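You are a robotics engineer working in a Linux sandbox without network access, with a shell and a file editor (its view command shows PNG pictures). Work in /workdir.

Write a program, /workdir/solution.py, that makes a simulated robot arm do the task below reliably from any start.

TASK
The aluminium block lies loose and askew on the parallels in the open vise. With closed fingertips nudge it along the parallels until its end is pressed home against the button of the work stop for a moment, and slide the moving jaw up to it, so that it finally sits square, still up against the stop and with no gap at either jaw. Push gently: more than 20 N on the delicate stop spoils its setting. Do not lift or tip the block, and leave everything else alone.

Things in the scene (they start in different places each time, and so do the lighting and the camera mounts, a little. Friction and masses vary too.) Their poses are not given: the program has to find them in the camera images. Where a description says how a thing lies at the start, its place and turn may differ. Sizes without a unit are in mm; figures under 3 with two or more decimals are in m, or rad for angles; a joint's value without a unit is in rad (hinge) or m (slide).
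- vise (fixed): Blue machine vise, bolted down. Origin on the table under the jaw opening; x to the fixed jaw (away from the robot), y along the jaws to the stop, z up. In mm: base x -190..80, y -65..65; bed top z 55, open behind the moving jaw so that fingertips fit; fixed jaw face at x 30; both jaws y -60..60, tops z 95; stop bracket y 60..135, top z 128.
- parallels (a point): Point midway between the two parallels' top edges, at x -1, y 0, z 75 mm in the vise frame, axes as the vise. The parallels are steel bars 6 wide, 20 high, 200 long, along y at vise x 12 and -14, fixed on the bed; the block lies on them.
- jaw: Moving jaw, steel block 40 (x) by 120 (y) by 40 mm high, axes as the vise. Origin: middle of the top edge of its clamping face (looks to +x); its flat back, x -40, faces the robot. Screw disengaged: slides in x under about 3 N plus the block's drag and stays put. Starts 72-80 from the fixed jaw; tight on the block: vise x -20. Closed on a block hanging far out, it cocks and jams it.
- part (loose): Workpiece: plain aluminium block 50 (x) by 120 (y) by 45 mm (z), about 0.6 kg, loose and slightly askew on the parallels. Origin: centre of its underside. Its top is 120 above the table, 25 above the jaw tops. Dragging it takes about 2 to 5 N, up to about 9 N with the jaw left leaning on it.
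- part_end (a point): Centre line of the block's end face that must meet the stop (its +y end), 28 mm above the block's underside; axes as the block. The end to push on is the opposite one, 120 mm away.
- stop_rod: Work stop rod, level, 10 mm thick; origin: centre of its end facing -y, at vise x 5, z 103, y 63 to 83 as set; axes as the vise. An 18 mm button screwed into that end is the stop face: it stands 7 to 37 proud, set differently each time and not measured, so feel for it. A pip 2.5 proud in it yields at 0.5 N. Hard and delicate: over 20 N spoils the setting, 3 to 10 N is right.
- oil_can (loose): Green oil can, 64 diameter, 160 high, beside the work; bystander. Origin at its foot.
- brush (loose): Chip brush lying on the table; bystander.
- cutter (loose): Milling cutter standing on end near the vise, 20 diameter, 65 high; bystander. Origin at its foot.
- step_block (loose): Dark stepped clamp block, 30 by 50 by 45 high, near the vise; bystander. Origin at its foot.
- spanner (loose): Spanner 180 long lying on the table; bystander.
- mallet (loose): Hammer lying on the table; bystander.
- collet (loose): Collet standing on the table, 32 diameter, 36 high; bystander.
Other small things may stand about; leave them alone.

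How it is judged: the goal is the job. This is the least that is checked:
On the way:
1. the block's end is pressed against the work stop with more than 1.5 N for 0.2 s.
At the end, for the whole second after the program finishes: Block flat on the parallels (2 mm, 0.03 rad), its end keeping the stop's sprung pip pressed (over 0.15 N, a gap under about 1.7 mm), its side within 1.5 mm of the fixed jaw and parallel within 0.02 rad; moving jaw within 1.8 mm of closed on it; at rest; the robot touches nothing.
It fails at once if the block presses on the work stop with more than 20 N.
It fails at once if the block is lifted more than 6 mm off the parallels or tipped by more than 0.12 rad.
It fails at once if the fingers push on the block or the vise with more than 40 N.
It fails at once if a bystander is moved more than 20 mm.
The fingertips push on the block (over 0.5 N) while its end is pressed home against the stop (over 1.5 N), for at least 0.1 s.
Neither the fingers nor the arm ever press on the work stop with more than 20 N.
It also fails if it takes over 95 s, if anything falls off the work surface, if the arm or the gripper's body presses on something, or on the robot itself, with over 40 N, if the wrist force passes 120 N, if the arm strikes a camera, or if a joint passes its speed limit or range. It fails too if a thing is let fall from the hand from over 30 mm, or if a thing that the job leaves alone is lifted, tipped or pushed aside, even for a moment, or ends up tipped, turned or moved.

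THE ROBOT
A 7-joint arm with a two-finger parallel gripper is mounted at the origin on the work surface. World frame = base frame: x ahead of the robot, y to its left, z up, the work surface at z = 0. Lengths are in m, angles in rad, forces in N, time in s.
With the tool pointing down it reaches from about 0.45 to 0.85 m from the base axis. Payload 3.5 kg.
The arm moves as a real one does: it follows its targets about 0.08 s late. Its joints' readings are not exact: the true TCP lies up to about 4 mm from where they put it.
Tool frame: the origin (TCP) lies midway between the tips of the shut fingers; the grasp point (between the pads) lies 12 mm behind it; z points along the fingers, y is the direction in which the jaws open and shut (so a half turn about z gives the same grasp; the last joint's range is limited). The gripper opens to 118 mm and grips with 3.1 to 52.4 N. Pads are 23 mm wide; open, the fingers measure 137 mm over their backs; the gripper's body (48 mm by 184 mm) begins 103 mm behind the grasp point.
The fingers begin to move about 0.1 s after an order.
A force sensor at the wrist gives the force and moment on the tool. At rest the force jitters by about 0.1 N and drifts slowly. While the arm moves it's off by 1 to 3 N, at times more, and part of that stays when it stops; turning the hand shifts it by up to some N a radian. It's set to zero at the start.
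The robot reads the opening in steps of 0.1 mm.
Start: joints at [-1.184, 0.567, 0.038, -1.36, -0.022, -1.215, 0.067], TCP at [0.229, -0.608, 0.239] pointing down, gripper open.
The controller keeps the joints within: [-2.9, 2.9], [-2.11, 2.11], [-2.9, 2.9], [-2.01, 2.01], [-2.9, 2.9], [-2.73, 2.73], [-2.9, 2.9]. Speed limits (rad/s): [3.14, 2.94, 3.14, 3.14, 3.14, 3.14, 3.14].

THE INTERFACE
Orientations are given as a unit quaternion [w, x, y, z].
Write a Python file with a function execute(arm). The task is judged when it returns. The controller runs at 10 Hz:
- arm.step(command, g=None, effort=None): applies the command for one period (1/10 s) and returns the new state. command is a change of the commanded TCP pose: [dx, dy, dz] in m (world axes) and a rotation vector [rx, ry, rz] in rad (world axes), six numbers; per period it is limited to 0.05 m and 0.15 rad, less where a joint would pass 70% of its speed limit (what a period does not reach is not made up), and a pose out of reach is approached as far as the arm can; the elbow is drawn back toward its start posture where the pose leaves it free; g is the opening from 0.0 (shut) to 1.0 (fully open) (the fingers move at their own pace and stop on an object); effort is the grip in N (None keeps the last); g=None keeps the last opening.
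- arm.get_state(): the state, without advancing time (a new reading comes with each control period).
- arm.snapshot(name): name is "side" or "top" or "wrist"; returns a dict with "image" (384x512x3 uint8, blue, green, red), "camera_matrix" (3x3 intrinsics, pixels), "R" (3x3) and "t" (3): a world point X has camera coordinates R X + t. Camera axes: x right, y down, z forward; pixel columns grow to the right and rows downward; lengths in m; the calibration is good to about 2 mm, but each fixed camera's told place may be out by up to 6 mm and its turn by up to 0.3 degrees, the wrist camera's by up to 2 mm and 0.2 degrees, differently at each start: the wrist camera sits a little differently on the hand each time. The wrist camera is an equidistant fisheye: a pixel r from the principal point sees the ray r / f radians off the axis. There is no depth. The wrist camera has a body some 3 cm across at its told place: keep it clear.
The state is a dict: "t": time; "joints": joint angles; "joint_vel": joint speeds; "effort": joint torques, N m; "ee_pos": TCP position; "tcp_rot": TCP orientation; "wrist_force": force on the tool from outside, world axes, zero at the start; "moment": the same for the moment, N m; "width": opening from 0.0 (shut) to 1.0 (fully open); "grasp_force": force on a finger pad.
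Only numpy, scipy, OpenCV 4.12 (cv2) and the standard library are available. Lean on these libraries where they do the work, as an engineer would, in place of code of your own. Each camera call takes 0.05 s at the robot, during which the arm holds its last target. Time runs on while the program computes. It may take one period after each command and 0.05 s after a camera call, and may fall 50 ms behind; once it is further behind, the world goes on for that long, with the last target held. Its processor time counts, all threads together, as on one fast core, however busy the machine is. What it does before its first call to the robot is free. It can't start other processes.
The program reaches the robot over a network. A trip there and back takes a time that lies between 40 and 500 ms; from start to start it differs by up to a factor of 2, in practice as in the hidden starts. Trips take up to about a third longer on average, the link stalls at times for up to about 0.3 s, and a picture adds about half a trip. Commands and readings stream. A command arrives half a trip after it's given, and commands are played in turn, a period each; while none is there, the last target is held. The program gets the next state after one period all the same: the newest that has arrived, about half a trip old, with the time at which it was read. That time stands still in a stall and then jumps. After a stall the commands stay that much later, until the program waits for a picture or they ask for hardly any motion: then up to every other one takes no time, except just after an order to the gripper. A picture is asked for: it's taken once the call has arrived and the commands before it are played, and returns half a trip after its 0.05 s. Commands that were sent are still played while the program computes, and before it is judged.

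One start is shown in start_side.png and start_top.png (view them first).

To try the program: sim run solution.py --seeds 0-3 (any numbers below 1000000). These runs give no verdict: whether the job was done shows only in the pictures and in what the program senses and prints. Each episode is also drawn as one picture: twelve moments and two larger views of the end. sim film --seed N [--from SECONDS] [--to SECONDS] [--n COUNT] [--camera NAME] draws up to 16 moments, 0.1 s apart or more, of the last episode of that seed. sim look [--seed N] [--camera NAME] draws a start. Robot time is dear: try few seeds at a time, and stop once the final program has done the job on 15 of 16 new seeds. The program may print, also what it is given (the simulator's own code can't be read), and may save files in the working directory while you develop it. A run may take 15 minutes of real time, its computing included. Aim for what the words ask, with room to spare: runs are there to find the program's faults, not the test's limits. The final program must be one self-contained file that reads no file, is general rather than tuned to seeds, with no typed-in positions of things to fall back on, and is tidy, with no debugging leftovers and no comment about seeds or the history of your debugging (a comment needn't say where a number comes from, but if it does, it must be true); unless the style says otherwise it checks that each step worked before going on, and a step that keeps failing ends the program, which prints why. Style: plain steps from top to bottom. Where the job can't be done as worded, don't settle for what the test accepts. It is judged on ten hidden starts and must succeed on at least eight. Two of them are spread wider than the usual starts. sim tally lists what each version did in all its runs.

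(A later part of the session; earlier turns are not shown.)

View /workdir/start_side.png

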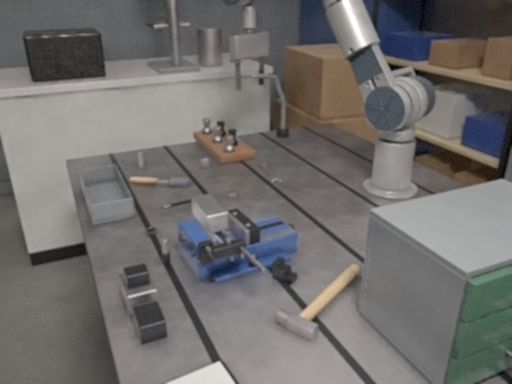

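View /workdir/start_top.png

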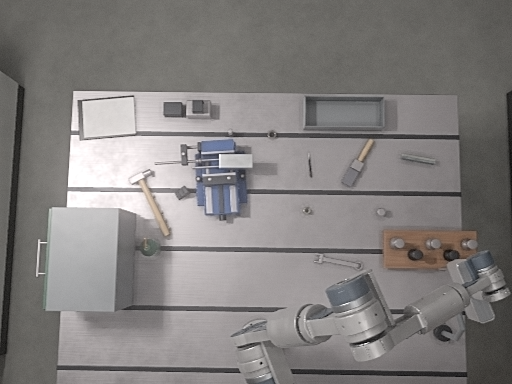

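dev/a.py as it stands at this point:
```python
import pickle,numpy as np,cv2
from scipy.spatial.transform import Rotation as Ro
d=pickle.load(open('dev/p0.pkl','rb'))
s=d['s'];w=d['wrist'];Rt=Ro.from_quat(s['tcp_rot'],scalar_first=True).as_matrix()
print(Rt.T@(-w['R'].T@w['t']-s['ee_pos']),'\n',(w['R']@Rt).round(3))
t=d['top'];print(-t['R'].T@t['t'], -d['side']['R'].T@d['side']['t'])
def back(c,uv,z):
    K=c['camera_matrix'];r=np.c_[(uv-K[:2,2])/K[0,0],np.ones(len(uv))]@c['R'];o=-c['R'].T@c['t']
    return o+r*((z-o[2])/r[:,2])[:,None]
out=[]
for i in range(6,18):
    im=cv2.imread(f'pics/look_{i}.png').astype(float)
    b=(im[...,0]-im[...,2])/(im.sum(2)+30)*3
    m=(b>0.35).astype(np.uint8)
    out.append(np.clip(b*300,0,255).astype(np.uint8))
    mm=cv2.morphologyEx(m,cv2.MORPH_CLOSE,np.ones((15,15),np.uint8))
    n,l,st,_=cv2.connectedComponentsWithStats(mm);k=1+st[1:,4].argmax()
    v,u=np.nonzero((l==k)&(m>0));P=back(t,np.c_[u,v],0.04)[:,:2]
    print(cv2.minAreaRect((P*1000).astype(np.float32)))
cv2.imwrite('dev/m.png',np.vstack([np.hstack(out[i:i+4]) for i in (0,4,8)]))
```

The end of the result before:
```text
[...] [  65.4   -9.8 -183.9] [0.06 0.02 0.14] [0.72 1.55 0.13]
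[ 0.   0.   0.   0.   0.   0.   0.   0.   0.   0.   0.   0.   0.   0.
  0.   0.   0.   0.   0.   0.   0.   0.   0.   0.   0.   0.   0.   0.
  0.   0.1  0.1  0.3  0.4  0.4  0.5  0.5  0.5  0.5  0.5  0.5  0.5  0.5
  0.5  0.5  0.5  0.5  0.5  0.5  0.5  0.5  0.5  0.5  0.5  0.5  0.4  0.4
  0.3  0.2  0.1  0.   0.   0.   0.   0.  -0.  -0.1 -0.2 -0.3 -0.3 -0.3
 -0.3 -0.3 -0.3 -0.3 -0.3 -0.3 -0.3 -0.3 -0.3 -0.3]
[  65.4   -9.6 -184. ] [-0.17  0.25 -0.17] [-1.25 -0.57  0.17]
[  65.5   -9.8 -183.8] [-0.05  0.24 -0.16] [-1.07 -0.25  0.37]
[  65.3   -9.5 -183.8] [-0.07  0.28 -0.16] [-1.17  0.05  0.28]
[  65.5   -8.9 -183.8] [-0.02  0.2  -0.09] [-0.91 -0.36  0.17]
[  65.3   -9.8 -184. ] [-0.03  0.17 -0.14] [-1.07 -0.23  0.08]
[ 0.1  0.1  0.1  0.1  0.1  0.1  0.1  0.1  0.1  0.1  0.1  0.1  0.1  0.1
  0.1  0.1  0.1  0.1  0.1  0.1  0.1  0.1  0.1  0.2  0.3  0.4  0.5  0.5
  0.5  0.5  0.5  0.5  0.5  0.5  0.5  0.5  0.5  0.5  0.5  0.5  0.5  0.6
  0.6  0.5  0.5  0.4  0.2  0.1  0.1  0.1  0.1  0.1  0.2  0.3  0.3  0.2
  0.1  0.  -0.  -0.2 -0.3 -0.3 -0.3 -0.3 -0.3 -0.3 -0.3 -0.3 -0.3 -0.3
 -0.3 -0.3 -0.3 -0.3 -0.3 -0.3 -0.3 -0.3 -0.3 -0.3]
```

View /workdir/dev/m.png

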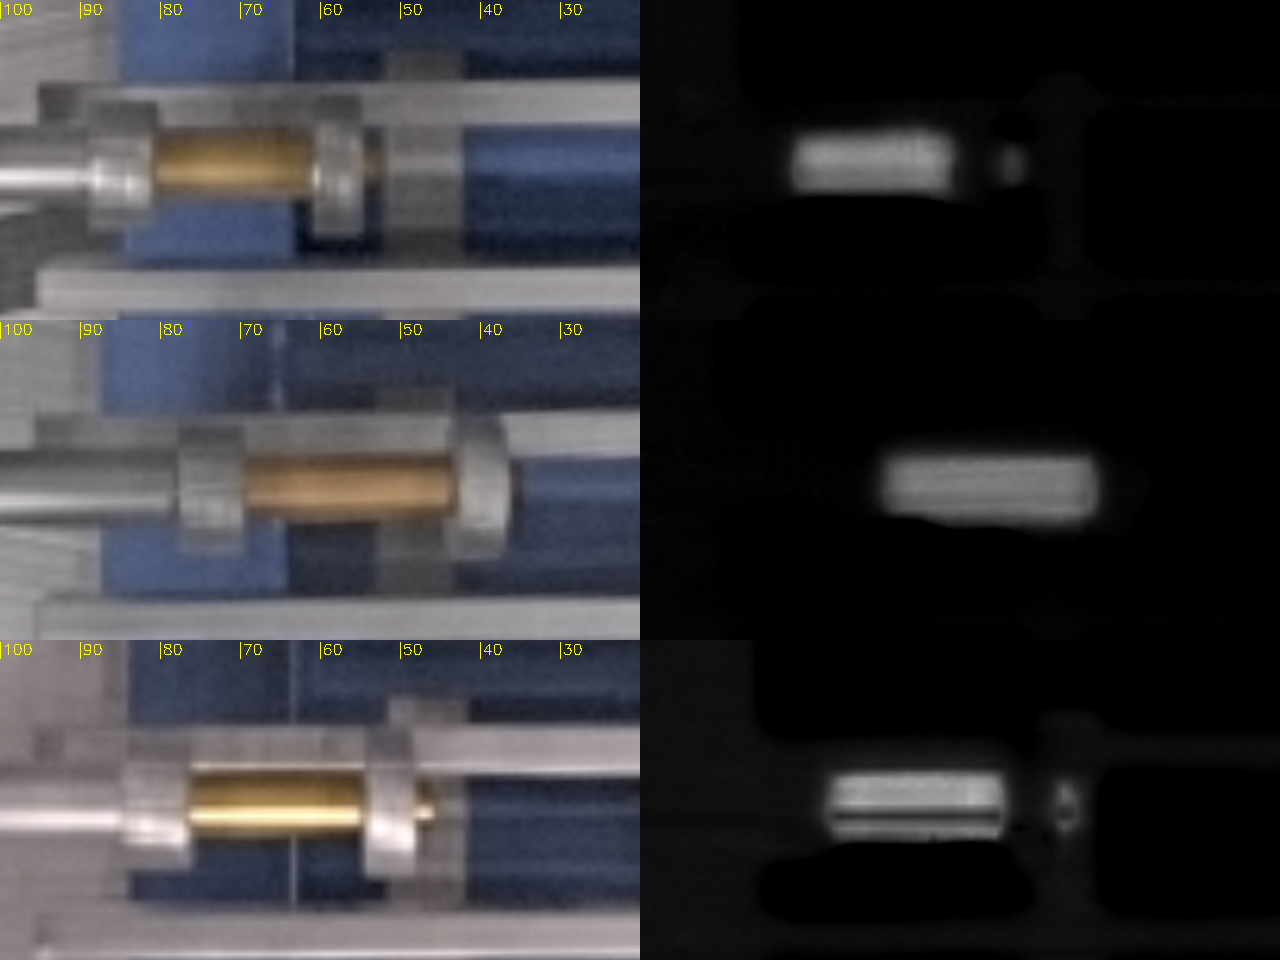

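```bash
cd /workdir; cat > dev/f.py <<'E'
import numpy as np,pickle,glob,itertools
from scipy.spatial.transform import Rotation
from scipy.optimize import least_squares
S=[s for f in glob.glob('dev/d1*')+['dev/d2.pkl'] for p,s in pickle.load(open(f,'rb'))['log']][::4]
Q=np.array([s['joints'] for s in S]);P=np.array([s['ee_pos'] for s in S]);RR=Rotation.from_quat([s['tcp_rot'] for s in S],scalar_first=True)
for sg in itertools.product((1,-1),repeat=5):
    sg=(1,1,*sg);R=Rotation.identity(len(Q));Rs=[]
    for i,ax in enumerate('zyzyzyz'):R=R*Rotation.from_euler(ax,sg[i]*Q[:,i]);Rs.append(R.as_matrix())
    e=(R.inv()*RR);e=(e*e.mean().inv()).magnitude().max()
    if e<.05:
        A=np.concatenate([Rs[0],Rs[2],Rs[4],Rs[6][:,:,2:]],2).reshape(-1,10);x=np.linalg.lstsq(A,P.ravel(),rcond=1e-6)[0];print(sg,e,x.round(4),abs(A@x-P.ravel()).max())
L=pickle.load(open('dev/d2.pkl','rb'))['log']
for p,s in L:
    if 29.5<s['t']<34:print(round(s['t'],1),(p*1000).round(1),(s['ee_pos']*1000).round(1),s['joints'].round(3))
E
python3 dev/f.py
```

```text
(1, 1, 1, -1, 1, -1, 1) 1.0081983493808426e-15 [-0.      0.0827  0.283   0.     -0.0691  0.5144  0.     -0.0459  0.3945
  0.3397] 8.881784197001252e-16
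29.5 [490.3 156.8 150. ] [498.3 133.1 151.8] [ 0.375  0.448 -0.068 -1.834  0.035 -0.861  0.504]
29.6 [490.3 156.8 150. ] [494.3 145.1 151.7] [ 0.399  0.446 -0.067 -1.837  0.034 -0.859  0.529]
29.7 [490.3 156.8 150. ] [491.5 152.9 151.3] [ 0.413  0.446 -0.064 -1.839  0.034 -0.858  0.543]
30.1 [486.1 154.8 150. ] [490.4 156.1 150.9] [ 0.419  0.446 -0.063 -1.841  0.034 -0.855  0.549]
30.1 [475.  149.4 150. ] [490.1 155.9 150.7] [ 0.419  0.445 -0.063 -1.842  0.034 -0.855  0.549]
30.1 [461.3 142.9 150. ] [490.1 155.9 150.7] [ 0.419  0.445 -0.063 -1.842  0.034 -0.855  0.549]
30.4 [450.3 137.6 150. ] [474.1 150.3 151.2] [ 0.422  0.419 -0.065 -1.885  0.034 -0.838  0.544]
30.5 [446.  135.5 150. ] [466.8 146.1 150.4] [ 0.426  0.409 -0.073 -1.906  0.038 -0.826  0.539]
30.6 [446.  135.5 149. ] [453.8 139.5 150.5] [ 0.432  0.39  -0.085 -1.939  0.042 -0.814  0.532]
30.7 [446.  135.5 146. ] [447.5 136.1 151.6] [ 0.439  0.379 -0.095 -1.955  0.047 -0.808  0.526]
30.8 [446.  135.5 141.2] [446.3 135.5 151.4] [ 0.442  0.377 -0.1   -1.959  0.05  -0.804  0.524]
30.9 [446.  135.5 134.9] [447.  136.1 150.6] [ 0.443  0.378 -0.101 -1.96   0.052 -0.798  0.522]
31.0 [446.  135.5 127.4] [446.9 135.8 145.7] [ 0.446  0.387 -0.105 -1.964  0.055 -0.787  0.518]
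31.1 [446.  135.5 119.2] [446.5 135.5 138.8] [ 0.449  0.399 -0.11  -1.969  0.06  -0.773  0.514]
31.2 [446.  135.5 110.8] [446.3 135.4 130.9] [ 0.454  0.413 -0.117 -1.975  0.068 -0.755  0.507]
31.3 [446.  135.5 102.6] [446.1 135.3 123.3] [ 0.46   0.427 -0.125 -1.98   0.076 -0.737  0.499]
31.4 [446.  135.5  95.1] [446.1 135.3 114.8] [ 0.468  0.444 -0.137 -1.985  0.088 -0.717  0.487]
31.5 [446.  135.5  88.8] [446.  135.2 106.4] [ 0.477  0.461 -0.15  -1.988  0.103 -0.698  0.473]
31.6 [446.  135.5  84. ] [445.9 135.2  97.9] [ 0.488  0.48  -0.166 -1.992  0.12  -0.679  0.457]
31.7 [446.  135.5  81. ] [445.9 135.2  91.7] [ 0.496  0.494 -0.177 -1.993  0.134 -0.665  0.444]
31.8 [446.  135.5  80. ] [445.9 135.2  85.9] [ 0.504  0.507 -0.188 -1.995  0.149 -0.653  0.43 ]
31.8 [446.  135.5  80. ] [445.9 135.2  85.5] [ 0.505  0.508 -0.189 -1.995  0.15  -0.652  0.429]
32.0 [446.  135.5  80. ] [445.9 135.2  80.9] [ 0.511  0.519 -0.198 -1.996  0.162 -0.642  0.418]
32.1 [446.  135.5  80. ] [446.  135.2  80.6] [ 0.511  0.519 -0.199 -1.996  0.163 -0.641  0.417]
32.2 [446.  135.5  80. ] [446.  135.3  80.6] [ 0.511  0.519 -0.199 -1.996  0.163 -0.641  0.416]
32.3 [446.  135.5  80. ] [446.  135.3  80.6] [ 0.511  0.519 -0.199 -1.996  0.163 -0.641  0.416]
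32.4 [446.8 135.4  80. ] [446.  135.2  80.6] [ 0.511  0.519 -0.199 -1.996  0.163 -0.641  0.416]
32.5 [447.6 135.2  80. ] [446.  135.3  80.6] [ 0.511  0.519 -0.199 -1.996  0.163 -0.641  0.416]
32.6 [448.4 135.   80. ] [446.  135.3  80.6] [ 0.511  0.519 -0.199 -1.996  0.163 -0.641  0.416]
32.7 [449.2 134.9  80. ] [446.  135.2  80.6] [ 0.511  0.519 -0.199 -1.996  0.163 -0.641  0.415]
32.8 [450.  134.7  80. ] [445.8 135.1  80. ] [ 0.511  0.521 -0.199 -1.996  0.163 -0.641  0.415]
32.9 [450.7 134.5  80. ] [446.9 135.   79.8] [ 0.51   0.522 -0.199 -1.994  0.163 -0.641  0.414]
33.0 [451.5 134.4  80. ] [449.4 134.7  80.2] [ 0.508  0.523 -0.199 -1.99   0.163 -0.641  0.413]
33.1 [452.3 134.2  80. ] [450.4 134.   80.5] [ 0.505  0.524 -0.199 -1.987  0.163 -0.644  0.413]
33.2 [453.1 134.   80. ] [451.4 133.5  80.7] [ 0.503  0.525 -0.199 -1.984  0.163 -0.646  0.412]
33.3 [453.9 133.9  80. ] [452.3 133.   80.8] [ 0.501  0.525 -0.199 -1.982  0.163 -0.647  0.411]
33.4 [454.6 133.7  80. ] [453.2 132.7  80.9] [ 0.5    0.526 -0.199 -1.98   0.163 -0.648  0.411]
33.5 [455.4 133.5  80. ] [454.  132.4  80.9] [ 0.499  0.527 -0.198 -1.978  0.163 -0.649  0.41 ]
33.6 [456.2 133.4  80. ] [454.6 133.   80.8] [ 0.497  0.528 -0.197 -1.977  0.163 -0.65   0.409]
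33.7 [457.  133.2  80. ] [455.3 133.3  80.7] [ 0.496  0.529 -0.196 -1.975  0.162 -0.651  0.409]
33.8 [457.8 133.   80. ] [456.2 133.   80.7] [ 0.495  0.53  -0.195 -1.973  0.161 -0.652  0.408]
33.9 [458.6 132.9  80. ] [457.  132.9  80.8] [ 0.494  0.53  -0.195 -1.971  0.161 -0.653  0.408]
```

```bash
cd /workdir; cat > solution.py <<'E'
"""Seat a block in a vise: push it home against the work stop, then slide the jaw up to it.

Lengths are in mm, angles in rad, forces in N. The cameras find the vise, the block and the
jaw; the last millimetres of every push are felt with the wrist sensor.
"""
from collections import namedtuple

import cv2
import numpy as np
from scipy.spatial.transform import Rotation

# The robot.
PERIOD = 0.1                # s
SHOULDER_HEIGHT = 283.0
WRIST_TO_TIP = 340.0
WRIST_MIN_REACH = 515.0     # shoulder to wrist, with the elbow clear of its limit
SENSOR_TO_TIP = 200.0
FINGER_HALF_X = 11.5        # half sizes of the shut fingertips
FINGER_HALF_Y = 9.5
CAMERA_AHEAD = 65.0         # from the fingertips, along the tool's x
STIFFNESS_ALONG_JAWS = 9.0  # N/mm
STIFFNESS_ACROSS_JAWS = 3.2

# The work, in the vise frame.
JAW_TOP = 95.0
JAW_THICKNESS = 40.0
JAW_SHUT_X = -20.0
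JAW_DRAG = 3.0
BLOCK_TOP = 120.0
BLOCK_HALF_LENGTH = 60.0
MAX_BLOCK_DRAG = 9.0
STOP_X, STOP_Z = 5.0, 103.0
ROD_END_Y = (63.0, 83.0)
BUTTON_THICKNESS = 6.0

# The plan.
TRANSIT_Z = 300.0
HOVER_Z = 150.0
BLOCK_PUSH_Z = 104.0
JAW_PUSH_Z = 80.0
CLEARANCE = 9.0             # the fingers come down this far from what they will push
FEEL_DISTANCE = 7.0         # feeling starts this far before the expected contact
STOP_PRESS = 4.0            # force on the stop, over the block's drag
JAW_PRESS = 7.0
JAW_TOLERANCE = 1.2
STOP_TOLERANCE = 4.0
MIN_CONTRAST = 0.45
LAST_RETRY_TIME = 66.0      # s
LAST_PUSH_TIME = 90.0       # s


class StepFailed(Exception):
    """A step did not work; the message says why."""


class Frame(namedtuple("Frame", "x y yaw")):
    """A level frame on the work surface."""

    def world(self, x, y, z):
        c, s = np.cos(self.yaw), np.sin(self.yaw)
        return np.stack(np.broadcast_arrays(self.x + c * x - s * y, self.y + s * x + c * y, z), -1)

    def local(self, point):
        c, s = np.cos(self.yaw), np.sin(self.yaw)
        dx, dy = point[0] - self.x, point[1] - self.y
        return c * dx + s * dy, -s * dx + c * dy

    def child(self, x, y, yaw=0.0):
        return Frame(*self.world(x, y, 0.0)[:2], self.yaw + yaw)

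    def direction(self, x, y):
        return self.world(x, y, 0.0) - self.world(0.0, 0.0, 0.0)


# ---------------------------------------------------------------- seeing

def edge(start, end, pieces=1):
    """A straight edge, cut into pieces (x0, y0, x1, y1) that are scored one by one."""
    points = np.linspace(start, end, pieces + 1)
    return list(np.hstack([points[:-1], points[1:]]))


# Edges seen from above, each set in its own body's frame.
FIXED_JAW_EDGES = np.array(
    edge((30, -58), (30, 58), 3) + edge((38, -56), (38, 56), 3) + edge((78.5, -56), (78.5, 56), 3)
    + edge((40, 58.5), (76, 58.5)) + edge((40, -58.5), (76, -58.5))
    + edge((31, 60), (37, 60)) + edge((31, -60), (37, -60)))
MOVING_JAW_EDGES = np.array(
    edge((-10, -58), (-10, 58), 3) + edge((-39.5, -58), (-39.5, -20)) + edge((-39.5, 20), (-39.5, 58))
    + edge((-4, 60), (-38, 60)) + edge((-4, -60), (-38, -60)))
BLOCK_EDGES = np.array(
    edge((24.4, -57), (24.4, 57), 3) + edge((-24.4, -57), (-24.4, 57), 3)
    + edge((-22, 59.4), (22, 59.4), 2) + edge((-22, -59.4), (22, -59.4), 2))


def sample(view, image, points, fisheye=True):
    """The values of an image at a 2-D array of world points."""
    ray = points / 1000 @ view["R"].T + view["t"]
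    if fisheye:
        radius = np.hypot(ray[..., 0], ray[..., 1]) + 1e-12
        scale = np.arctan2(radius, ray[..., 2]) / radius
    else:
        scale = 1 / ray[..., 2]
    matrix = view["camera_matrix"]
    pixels = ray[..., :2] * scale[..., None] * np.diag(matrix)[:2] + matrix[:2, 2]
    return cv2.remap(image, pixels.astype(np.float32), None, cv2.INTER_LINEAR)


def blueness(view):
    """Positive on blue paint, about zero on steel, negative on brass."""
    image = view["image"].astype(np.float32)
    return 3 * (image[..., 0] - image[..., 2]) / (image.sum(2) + 30)


def paint_pattern(x, y):
    """How much blue paint shows from above at a point of the vise frame."""
    y = np.abs(y)
    paint = 1.0 * (((x > 40) & (x < 80) & (y < 60)) | ((x > -190) & (x < 30) & (y < 65))
                   | ((x > -150) & (x < 30) & (y < 85)))
    paint[(x > -90) & (x < -45) & (y < 62)] = 0.0                   # moving jaw
    paint[(x < -45) & ((y < 10) | ((y > 33) & (y < 55)))] = 0.0     # screw and slideways
    paint[(x > -45) & (x < 30)] *= 0.5                              # partly under the block
    return paint.astype(np.float32)


def find_vise(robot):
    """The vise's rough pose, from its blue paint in the top camera."""
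    cell, half, centre = 3.0, 60, -55.0
    xs, ys = np.arange(150, 1100, cell), np.arange(-600, 600, cell)
    table = Frame(0, 0, 0).world(*np.meshgrid(xs, ys, indexing="ij"), 50.0)
    patch = np.mgrid[-half:half + 1, -half:half + 1] * cell
    for _ in range(3):
        view = robot.snapshot("top")
        plan = sample(view, blueness(view), table, fisheye=False)
        matches = []
        for yaw in np.arange(-0.75, 0.76, 0.03):
            x, y = Frame(0, 0, yaw).local(patch)
            scores = cv2.matchTemplate(plan, paint_pattern(x + centre, y), cv2.TM_CCOEFF_NORMED)
            _, score, _, (col, row) = cv2.minMaxLoc(scores)
            matches.append((score, Frame(xs[row + half], ys[col + half], yaw).child(-centre, 0)))
        score, vise = max(matches)
        if score > 0.5:
            return vise
    raise StepFailed("the top camera does not show the vise")


def fit_edges(view, edges, z, guess, reach):
    """The pose within reach (x, y, yaw) of a guess that puts edges at height z on colour steps.

    Returns the pose and the mean contrast across the edges.
    """
    along = edges[:, 2:] - edges[:, :2]
    across = along[:, ::-1] * [1, -1] / np.linalg.norm(along, axis=1, keepdims=True)
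    points = edges[:, None, :2] + along[:, None] * np.linspace(0, 1, 6)[:, None]
    image = np.log(view["image"].astype(np.float32) + 20)
    best = np.zeros(3)
    for span, step, side in ((reach, (2, 2, 0.025), 1.8),
                             (np.minimum(reach, (2, 2, 0.03)), (0.5, 0.5, 0.006), 1.0),
                             ((0.5, 0.5, 0.006), (0.125, 0.125, 0.0015), 1.0)):
        axes = [s * np.arange(-round(r / s), round(r / s) + 1) for r, s in zip(span, step)]
        poses = best + np.stack(np.meshgrid(*axes), -1).reshape(-1, 3)
        probes = np.stack([points + side * across[:, None], points - side * across[:, None]])
        placed = Frame(*poses.T[..., None]).world(*probes.reshape(-1, 2).T, z)
        colours = sample(view, image, guess.world(placed[..., 0], placed[..., 1], z))
        colours = colours.reshape(len(poses), 2, len(edges), -1, 3).mean(3)
        contrast = np.sqrt(np.linalg.norm(colours[:, 0] - colours[:, 1], axis=2)).mean(1)
        best = poses[contrast.argmax()]
    return guess.child(*best), contrast.max()


def look(robot, vise, y, measure, reach=(4, 4, 0.025)):
    """Hold the wrist camera over the jaw opening at y; return measure(view, vise as seen)."""
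    for shift in (0, 12, -12):
        robot.go(vise, -CAMERA_AHEAD, y + shift, HOVER_Z)
        view = robot.snapshot("wrist")
        try:
            return measure(view, locate(view, "fixed jaw", FIXED_JAW_EDGES, JAW_TOP, vise, reach))
        except StepFailed as failure:
            reason = failure
    raise reason


def locate(view, name, edges, z, guess, reach):
    pose, contrast = fit_edges(view, edges, z, guess, reach)
    if contrast < MIN_CONTRAST:
        raise StepFailed(f"the wrist camera does not show the {name} clearly")
    return pose


def nearest_stop_y(view, vise):
    """The least y that the button's face can have, judged from the brass screw behind it."""
    ys = np.arange(22.0, ROD_END_Y[1] + 2, 0.5)
    strip = vise.world(*np.meshgrid(STOP_X + np.arange(-3.0, 3.1), ys), STOP_Z)
    brass = -sample(view, blueness(view), strip).mean(1)
    rod = vise.world(*np.meshgrid(STOP_X + np.arange(-2.0, 2.1), np.arange(88.0, 104.0)), STOP_Z)
    brass += np.median(sample(view, blueness(view), rod))
    is_brass = brass > max(0.12, 0.5 * brass.max())
    runs = np.flatnonzero(np.diff(is_brass, prepend=False, append=False)).reshape(-1, 2)
    if len(runs) == 0:
        hidden_screw = 5.0      # any longer and it would show
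        return ROD_END_Y[0] - hidden_screw - BUTTON_THICKNESS
    return ys[runs[np.diff(runs).argmax(), 0]] - BUTTON_THICKNESS


def see_stop(view, vise):
    return vise, nearest_stop_y(view, vise)


def see_loose_work(view, vise):
    """The centre (x, y) of the block's near end, and the moving jaw's x."""
    block = locate(view, "block", BLOCK_EDGES, BLOCK_TOP, vise.child(-6, -65), (16, 36, 0.2))
    jaw = locate(view, "moving jaw", MOVING_JAW_EDGES, JAW_TOP, vise.child(-46, 0), (10, 2, 0.025))
    return vise.local(block.child(0, -BLOCK_HALF_LENGTH)), vise.local(jaw)[0]


def see_held_work(robot, vise, block_y):
    """The y of the block's centre and the moving jaw's x, once the jaw has been slid up."""
    def measure(view, seen):
        jaw = locate(view, "moving jaw", MOVING_JAW_EDGES, JAW_TOP,
                     seen.child(JAW_SHUT_X - 10, 0), (14, 2, 0.025))
        jaw_x = seen.local(jaw)[0]
        slack = max(JAW_SHUT_X - jaw_x, 0) / 2
        block = locate(view, "block", BLOCK_EDGES, BLOCK_TOP,
                       seen.child(STOP_X - slack, block_y), (slack, 16, slack / 40))
        return seen.local(block)[1], jaw_x
    return look(robot, vise, block_y, measure)


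# ---------------------------------------------------------------- moving and feeling

def lean_at(vise, x, y, z):
    """How far the hand must lean toward the fixed jaw for the elbow to reach a point."""
    tip = vise.world(x, y, z)[:2]
    rise = min(z + WRIST_TO_TIP - SHOULDER_HEIGHT, WRIST_MIN_REACH)
    ahead = tip @ vise.direction(1, 0)[:2]
    needed = np.sqrt(max(WRIST_MIN_REACH ** 2 - rise ** 2 - tip @ tip + ahead ** 2, 0))
    return np.arcsin(np.clip((needed - ahead) / WRIST_TO_TIP, 0, 0.45))


def hand_rotation(vise, lean):
    """Fingers down and opening along the vise's y, the wrist leaning toward its x."""
    return Rotation.from_euler("xyz", [np.pi, lean, vise.yaw])


class Robot:
    """The arm, with a running account of the pose it has been sent to."""

    def __init__(self, arm):
        self.arm = arm
        self.state = arm.get_state()
        self.target = self.position
        self.rotation = Rotation.from_quat(self.state["tcp_rot"], scalar_first=True)
        self.rest_moment = self.state["moment"]
        self.fresh = True

    @property
    def position(self):
        return 1000 * np.asarray(self.state["ee_pos"])

    @property
    def time(self):
        return self.state["t"]

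    def snapshot(self, camera):
        return self.arm.snapshot(camera)

    def step(self, shift=np.zeros(3), turn=np.zeros(3), opening=None):
        before = self.time
        self.state = self.arm.step([*(shift / 1000), *turn], g=opening)
        self.target = self.target + shift
        self.fresh = self.time > before

    def glide(self, point, rotation=None, speed=200.0):
        """Send a smooth straight move, without waiting for the arm to finish it."""
        rotation = self.rotation if rotation is None else rotation
        shift, turn = point - self.target, (rotation * self.rotation.inv()).as_rotvec()
        steps = 3 + int(max(np.linalg.norm(shift) / speed, np.linalg.norm(turn) / 0.5) / PERIOD)
        for share in np.diff(0.5 - 0.5 * np.cos(np.linspace(0, np.pi, steps + 1))):
            self.step(share * shift, share * turn)
        self.rotation = rotation

    def settle(self):
        """Wait for rest, zero the sensor there, and tell whether the target was reached."""
        recent = []
        for _ in range(30):
            self.step()
            if self.fresh:
                recent = recent[-2:] + [self.state]
            arrived = np.linalg.norm(self.position - self.target) < 2.5
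            if arrived and len(recent) == 3 and np.ptp([s["ee_pos"] for s in recent], axis=0).max() < 1e-4:
                break
        self.target = self.position
        self.rest_moment = np.mean([s["moment"] for s in recent], axis=0)
        return arrived

    def go(self, vise, x, y, z):
        """Move to a point of the vise frame, level at HOVER_Z and then down, and come to rest."""
        rotation = hand_rotation(vise, lean_at(vise, x, y, z))
        self.glide(vise.world(x, y, max(z, HOVER_Z)), rotation)
        for _ in range(2):
            if np.linalg.norm(vise.world(x, y, z) - self.target) > 1:
                self.glide(vise.world(x, y, z), speed=80.0)
            if self.settle():
                return
            if self.load() > 5:
                raise StepFailed("the fingers met something on the way")
        raise StepFailed("the arm cannot reach the work")

    def load(self, direction=None):
        """The sideways force that the fingertips exert: along a direction, or its size.

        It is taken from the wrist moment, which motion disturbs far less than the force reading.
        """
        moment = self.state["moment"] - self.rest_moment
        force = np.cross(self.rotation.apply([0, 0, 1]), moment) / (SENSOR_TO_TIP / 1000)
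        return np.linalg.norm(force) if direction is None else force @ direction

    def slide(self, point, limit, speed=12.0):
        """Push steadily through free travel to a point; return the drag that was met."""
        shift = point - self.target
        distance = np.linalg.norm(shift)
        steps = 1 + int(distance / speed / PERIOD)
        loads = []
        for _ in range(steps):
            self.step(shift / steps)
            loads.append(self.load(shift / distance))
            if loads[-1] > limit:
                raise StepFailed(f"something resists with {loads[-1]:.1f} N where it should slide freely")
        sliding = [load for load in loads if load > 0.5]
        return np.percentile(sliding, 70) if len(sliding) >= 3 else 0.0

    def press(self, direction, force, stiffness, travel, speed=2.5):
        """Creep on until the fingertips have pushed with a force for half a second.

        The target never runs further ahead of the last reported position than the arm can give
        way under a little more than that force, so late readings cannot cause a hard push.
        Returns the force that was held.
        """
        start = self.target
        max_lead = (force + 3.0) / stiffness
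        held = 0
        while held < 5:
            load = self.load(direction)
            if load > force - (0.8 if held else 0):
                held += self.fresh
                self.step(-direction * self.fresh * 0.1 * (load > force + 5))
                continue
            held = 0
            if (self.target - start) @ direction > travel:
                raise StepFailed("nothing firm was felt where it should be")
            if self.time > LAST_PUSH_TIME:
                raise StepFailed("time ran out while feeling for contact")
            room = max_lead - (self.target - self.position) @ direction
            self.step(direction * self.fresh * np.clip(0.4 * room, 0.02, speed * PERIOD))
        return self.load(direction)

    def withdraw(self, direction):
        """Back away from a push, then rise clear of the work."""
        self.glide(self.target - CLEARANCE * direction, speed=40.0)
        self.glide(np.append(self.target[:2], HOVER_Z), speed=150.0)


# ---------------------------------------------------------------- the job

def press_on_stop(robot, vise, stop_y, drag):
    """Feel the block onto the stop; return the y of its centre there, by the fingers' position."""
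    travel = ROD_END_Y[1] - 2 * BLOCK_HALF_LENGTH - FINGER_HALF_Y - vise.local(robot.target)[1]
    force = robot.press(vise.direction(0, 1), drag + STOP_PRESS, STIFFNESS_ALONG_JAWS, travel)
    block_y = vise.local(robot.position)[1] + FINGER_HALF_Y + BLOCK_HALF_LENGTH
    if block_y + BLOCK_HALF_LENGTH < stop_y - FEEL_DISTANCE + 1:
        raise StepFailed("the block sticks before it reaches the stop")
    print(f"block pressed home with {force:.1f} N (up to {drag:.1f} N of it drag), "
          f"its end at y {block_y + BLOCK_HALF_LENGTH:.1f}")
    return block_y


def push_block_home(robot, vise, near_end, stop_y):
    """Push the loose block to the stop, steering it to the middle of the parallels.

    Returns the y of its centre at the stop, and its drag.
    """
    x, y = near_end[0], near_end[1] - FINGER_HALF_Y
    feel_y = stop_y - FEEL_DISTANCE - 2 * BLOCK_HALF_LENGTH - FINGER_HALF_Y
    steer = 0.1 * max(feel_y - y, 0)
    robot.go(vise, x, y - CLEARANCE, BLOCK_PUSH_Z)
    try:
        goal = vise.world(np.clip(0, x - steer, x + steer), feel_y, BLOCK_PUSH_Z)
        drag = robot.slide(goal, limit=MAX_BLOCK_DRAG + 3)
        if drag == 0:
            raise StepFailed("the fingers did not feel the block")
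        return press_on_stop(robot, vise, stop_y, drag), drag
    finally:
        robot.withdraw(vise.direction(0, 1))


def close_jaw(robot, vise, jaw_x, block_y, drag):
    """Slide the moving jaw up to the block, pushing in the middle of their overlap."""
    y = block_y / 2
    lean = lean_at(vise, jaw_x - JAW_THICKNESS - FINGER_HALF_X - CLEARANCE, y, JAW_PUSH_Z)
    behind = JAW_THICKNESS + FINGER_HALF_X / np.cos(lean) + (JAW_TOP - JAW_PUSH_Z) * np.tan(lean)
    force = JAW_DRAG + drag + JAW_PRESS
    robot.go(vise, jaw_x - behind - CLEARANCE, y, JAW_PUSH_Z)
    try:
        robot.slide(vise.world(JAW_SHUT_X - behind - FEEL_DISTANCE, y, JAW_PUSH_Z), limit=force + 5)
        force = robot.press(vise.direction(1, 0), force, STIFFNESS_ACROSS_JAWS, travel=3 * FEEL_DISTANCE)
        print(f"jaw pressed up with {force:.1f} N, its face at x {vise.local(robot.position)[0] + behind:.1f}")
    finally:
        robot.withdraw(vise.direction(1, 0))


def reseat_block(robot, vise, block_y, home_y, drag):
    """Press the block home once more, now guided and rubbed by both jaws."""
    y = min(block_y, home_y) - BLOCK_HALF_LENGTH - FINGER_HALF_Y
    robot.go(vise, STOP_X, y - CLEARANCE, BLOCK_PUSH_Z)
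    try:
        robot.glide(vise.world(STOP_X, y - 4, BLOCK_PUSH_Z), speed=12.0)
        press_on_stop(robot, vise, home_y + BLOCK_HALF_LENGTH, min(2 * drag, MAX_BLOCK_DRAG))
    finally:
        robot.withdraw(vise.direction(0, 1))


def seat_block(robot):
    # 1. Find the vise, rise over the clutter, shut the fingers and go there.
    vise = find_vise(robot)
    robot.glide(np.append(robot.target[:2], TRANSIT_Z))
    robot.step(opening=0.0)
    robot.glide(vise.world(-CAMERA_AHEAD, 40.0, TRANSIT_Z), hand_rotation(vise, 0), speed=280.0)
    if robot.state["width"] > 0.05:
        raise StepFailed("the fingers did not shut")

    # 2. Measure the vise, the stop, the block and the jaw from close by.
    vise, stop_y = look(robot, vise, 40.0, see_stop, reach=(28, 28, 0.1))
    near_end, jaw_x = look(robot, vise, -60.0, see_loose_work)
    print(f"stop at y {stop_y:.1f} or beyond, block's near end at y {near_end[1]:.1f}, jaw at x {jaw_x:.1f}")

    # 3. Push the block home.
    home_y, drag = push_block_home(robot, vise, near_end, stop_y)

    for _ in range(3):
        # 4. Slide the jaw up, which squares the block against the fixed jaw.
        close_jaw(robot, vise, jaw_x, home_y, drag)
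        block_y, jaw_x = see_held_work(robot, vise, home_y)
        print(f"seen: jaw gap {JAW_SHUT_X - jaw_x:.1f}, stop gap {home_y - block_y:.1f}")

        # 5. Squaring can ease the block off the stop, so press it home again.
        reseat_block(robot, vise, block_y, home_y, drag)

        # 6. Check the result. With the jaw shut, the block is square and has no gap at either side.
        block_y, jaw_x = see_held_work(robot, vise, home_y)
        jaw_gap, stop_gap = JAW_SHUT_X - jaw_x, home_y - block_y
        print(f"seen: jaw gap {jaw_gap:.1f}, stop gap {stop_gap:.1f}")
        if jaw_gap < JAW_TOLERANCE and stop_gap < STOP_TOLERANCE:
            return
        if robot.time > LAST_RETRY_TIME:
            break
    raise StepFailed(f"a gap remains: {jaw_gap:.1f} mm at the jaw, {stop_gap:.1f} mm at the stop")


def execute(arm):
    robot = Robot(arm)
    try:
        seat_block(robot)
        print("done: the block is square, against the stop and between the shut jaws")
    except StepFailed as reason:
        print(f"stopped: {reason}")
        robot.glide(np.append(robot.target[:2], max(robot.target[2], HOVER_Z)))
E
cat > dev/wrap.py <<'E'

import pickle as _pk
_exec=execute
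class _Proxy:
    def __init__(s,a):s.a=a;s.log=[];s.sh=[]
    def get_state(s):return s.a.get_state()
    def step(s,c,g=None,effort=None):
        r=s.a.step(c,g=g);s.log.append((np.array(c),r));return r
    def snapshot(s,n):
        r=s.a.snapshot(n);s.sh.append((n,len(s.log),r));return r
def execute(arm):
    p=_Proxy(arm);s0=arm.get_state()
    try:_exec(p)
    finally:
        import os,time
        n=len([f for f in os.listdir('/workdir/dev/runs')]);k=int(p.sh[0][2]['image'].astype(int).sum()%100000)
        print('log',k);_pk.dump(dict(log=p.log,sh=p.sh,s0=s0),open(f'/workdir/dev/runs/{k}.pkl','wb'))
E
mkdir -p dev/runs
cat > dev/g.py <<'E'
import sys,time,pickle,glob;sys.path.insert(0,'.')
from solution import *
class R:
    def __init__(s,v):s.v=v
    def snapshot(s,n):return s.v
for f in sorted(glob.glob('dev/d1*')):
    d=pickle.load(open(f,'rb'));t=time.process_time();v0=find_vise(R(d['top']));print(v0,time.process_time()-t)
    c=d['sh'][2][0];t=time.process_time();v,s=fit_edges(c,FIXED_JAW_EDGES,95.,v0,(28,28,.1));print(v,s,see_stop(c,v)[1],time.process_time()-t)
    c=d['sh'][3][0];v,s=fit_edges(c,FIXED_JAW_EDGES,95.,v,(4,4,.025));print(see_loose_work(c,v))
d=pickle.load(open('dev/d2.pkl','rb'));v=Frame(*d['v'])
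class R2(R):
    def go(s,*a):pass
print(see_held_work(R2(d['sh'][2]),v,-3.))
print(hand_rotation(Frame(0,0,0),.2).as_matrix().round(2), [lean_at(Frame(x,0,0),-110,0,80.) for x in (500,550,600)])
E
python3 dev/g.py
```

```text
Frame(x=np.float64(563.7917003098281), y=np.float64(111.53470550846455), yaw=np.float64(-0.20999999999999952)) 0.1626254960000002
Frame(x=np.float64(551.313772574032), y=np.float64(113.55524242231897), yaw=np.float64(-0.20549999999999952)) 0.850304 55.5 0.339757831
((np.float64(-1.6964885609161975), np.float64(-131.91574972435558)), np.float64(-43.74999999999999))
Frame(x=np.float64(654.1114031033467), y=np.float64(129.84662653842037), yaw=np.float64(0.18000000000000083)) 0.1393421979999998
Frame(x=np.float64(648.9587438762608), y=np.float64(119.76120498602472), yaw=np.float64(0.1650000000000008)) 0.69344676 37.5 0.22450843300000023
((np.float64(-5.890297895685649), np.float64(-132.09617230872857)), np.float64(-37.99999999999994))
Frame(x=np.float64(657.9010296964362), y=np.float64(116.70197964363058), yaw=np.float64(-0.05999999999999939)) 0.14659697200000021
Frame(x=np.float64(649.1897113124538), y=np.float64(123.86222977982622), yaw=np.float64(-0.06149999999999939)) 0.8790617 48.5 0.20382708800000016
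((np.float64(-12.742317196867392), np.float64(-129.50023576320027)), np.float64(-43.874999999999986))
(np.float64(-4.249999999999986), np.float64(-20.250000000000057))
[[ 0.98  0.   -0.2 ]
 [ 0.   -1.   -0.  ]
 [-0.2   0.   -0.98]] [np.float64(0.3184224223137779), np.float64(0.16678198669393907), np.float64(0.01895216465873924)]
```

```bash
cd /workdir; python3 - <<'E'
s=open('solution.py').read()
a=s.index('MOVING_JAW_EDGES = ');b=s.index('BLOCK_EDGES = ')
s=s[:a]+'''MOVING_JAW_EDGES = np.array(
    edge((0, -58), (0, 58), 2) + edge((-10, -58), (-10, 58), 3)
    + edge((-39.5, -58), (-39.5, -20)) + edge((-39.5, 20), (-39.5, 58))
    + edge((-4, 60), (-38, 60)) + edge((-4, -60), (-38, -60))
    + [(x, y - 2, x, y + 2) for x in (-14, -26) for y in (-35, 35)])    # rims of two screw heads
'''+s[b:]
open('solution.py','w').write(s)
E
python3 dev/g.py
cat > dev/run.sh <<'E'
cd /workdir; cat solution.py dev/wrap.py > dev/logged.py; sim run dev/logged.py --seeds $1
E
bash dev/run.sh 1-3
```

```text
Frame(x=np.float64(563.7917003098281), y=np.float64(111.53470550846455), yaw=np.float64(-0.20999999999999952)) 0.22536773199999993
Frame(x=np.float64(551.313772574032), y=np.float64(113.55524242231897), yaw=np.float64(-0.20549999999999952)) 0.850304 55.5 0.288354829
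((np.float64(-1.6964885609161975), np.float64(-131.91574972435558)), np.float64(-44.000000000000014))
Frame(x=np.float64(654.1114031033467), y=np.float64(129.84662653842037), yaw=np.float64(0.18000000000000083)) 0.1504982239999999
Frame(x=np.float64(648.9587438762608), y=np.float64(119.76120498602472), yaw=np.float64(0.1650000000000008)) 0.69344676 37.5 0.17222429499999992
((np.float64(-5.890297895685649), np.float64(-132.09617230872857)), np.float64(-48.25000000000001))
Frame(x=np.float64(657.9010296964362), y=np.float64(116.70197964363058), yaw=np.float64(-0.05999999999999939)) 0.14114997800000006
Frame(x=np.float64(649.1897113124538), y=np.float64(123.86222977982622), yaw=np.float64(-0.06149999999999939)) 0.8790617 48.5 0.17716770399999993
((np.float64(-12.742317196867392), np.float64(-129.50023576320027)), np.float64(-43.99999999999997))
(np.float64(-4.249999999999976), np.float64(-20.499999999999982))
[[ 0.98  0.   -0.2 ]
 [ 0.   -1.   -0.  ]
 [-0.2   0.   -0.98]] [np.float64(0.3184224223137779), np.float64(0.16678198669393907), np.float64(0.01895216465873924)]
seed 1: ran (49.42 s, 0.47 s of it while the program computed)
  peaks (forces smoothed over 0.04 s; joint_speed as a share of its limit): {'wrist_N': 16.61, 'joint_speed': 0.2}
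  printed:
    stop at y 40.0 or beyond, block's near end at y -131.9, jaw at x -48.0
    block pressed home with 6.5 N (up to 0.9 N of it drag), its end at y 39.3
    jaw pressed up with 13.1 N, its face at x -17.9
    seen: jaw gap 1.6, stop gap 0.7
    block pressed home with 7.9 N (up to 1.8 N of it drag), its end at y 39.4
    seen: jaw gap 0.3, stop gap -0.5
    done: the block is square, against the stop and between the shut jaws
    log 29363
seed 2: ran (51.47 s, 0.47 s of it while the program computed)
  peaks (forces smoothed over 0.04 s; joint_speed as a share of its limit): {'wrist_N': 19.33, 'joint_speed': 0.2}
  printed:
    stop at y 65.5 or beyond, block's near end at y -138.9, jaw at x -45.7
    block pressed home with 7.3 N (up to 1.6 N of it drag), its end at y 65.7
    jaw pressed up with 13.6 N, its face at x -17.2
    seen: jaw gap 0.7, stop gap 1.5
    block pressed home with 5.5 N (up to 3.2 N of it drag), its end at y 65.8
    seen: jaw gap 0.6, stop gap 1.3
    done: the block is square, against the stop and between the shut jaws
    log 34177
seed 3: ran (68.68 s, 0.45 s of it while the program computed)
  peaks (forces smoothed over 0.04 s; joint_speed as a share of its limit): {'wrist_N': 13.91, 'joint_speed': 0.22}
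  printed:
    stop at y 51.0 or beyond, block's near end at y -128.5, jaw at x -50.2
    block pressed home with 7.7 N (up to 1.0 N of it drag), its end at y 51.0
    jaw pressed up with 12.4 N, its face at x -19.1
    seen: jaw gap 1.5, stop gap 1.5
    block pressed home with 8.1 N (up to 2.0 N of it drag), its end at y 51.1
    seen: jaw gap 1.4, stop gap 0.5
    jaw pressed up with 12.0 N, its face at x -18.9
    seen: jaw gap 0.9, stop gap 0.3
    block pressed home with 6.2 N (up to 2.0 N of it drag), its end at y 51.1
    seen: jaw gap 1.4, stop gap 0.5
    stopped: a gap remains: 1.4 mm at the jaw, 0.5 mm at the stop
    log 34238
seed 1 drawn, picture: /workdir/pics/film_8_1.png
seed 2 drawn, picture: /workdir/pics/film_8_2.png
seed 3 drawn, picture: /workdir/pics/film_8_3.png
3 run
```

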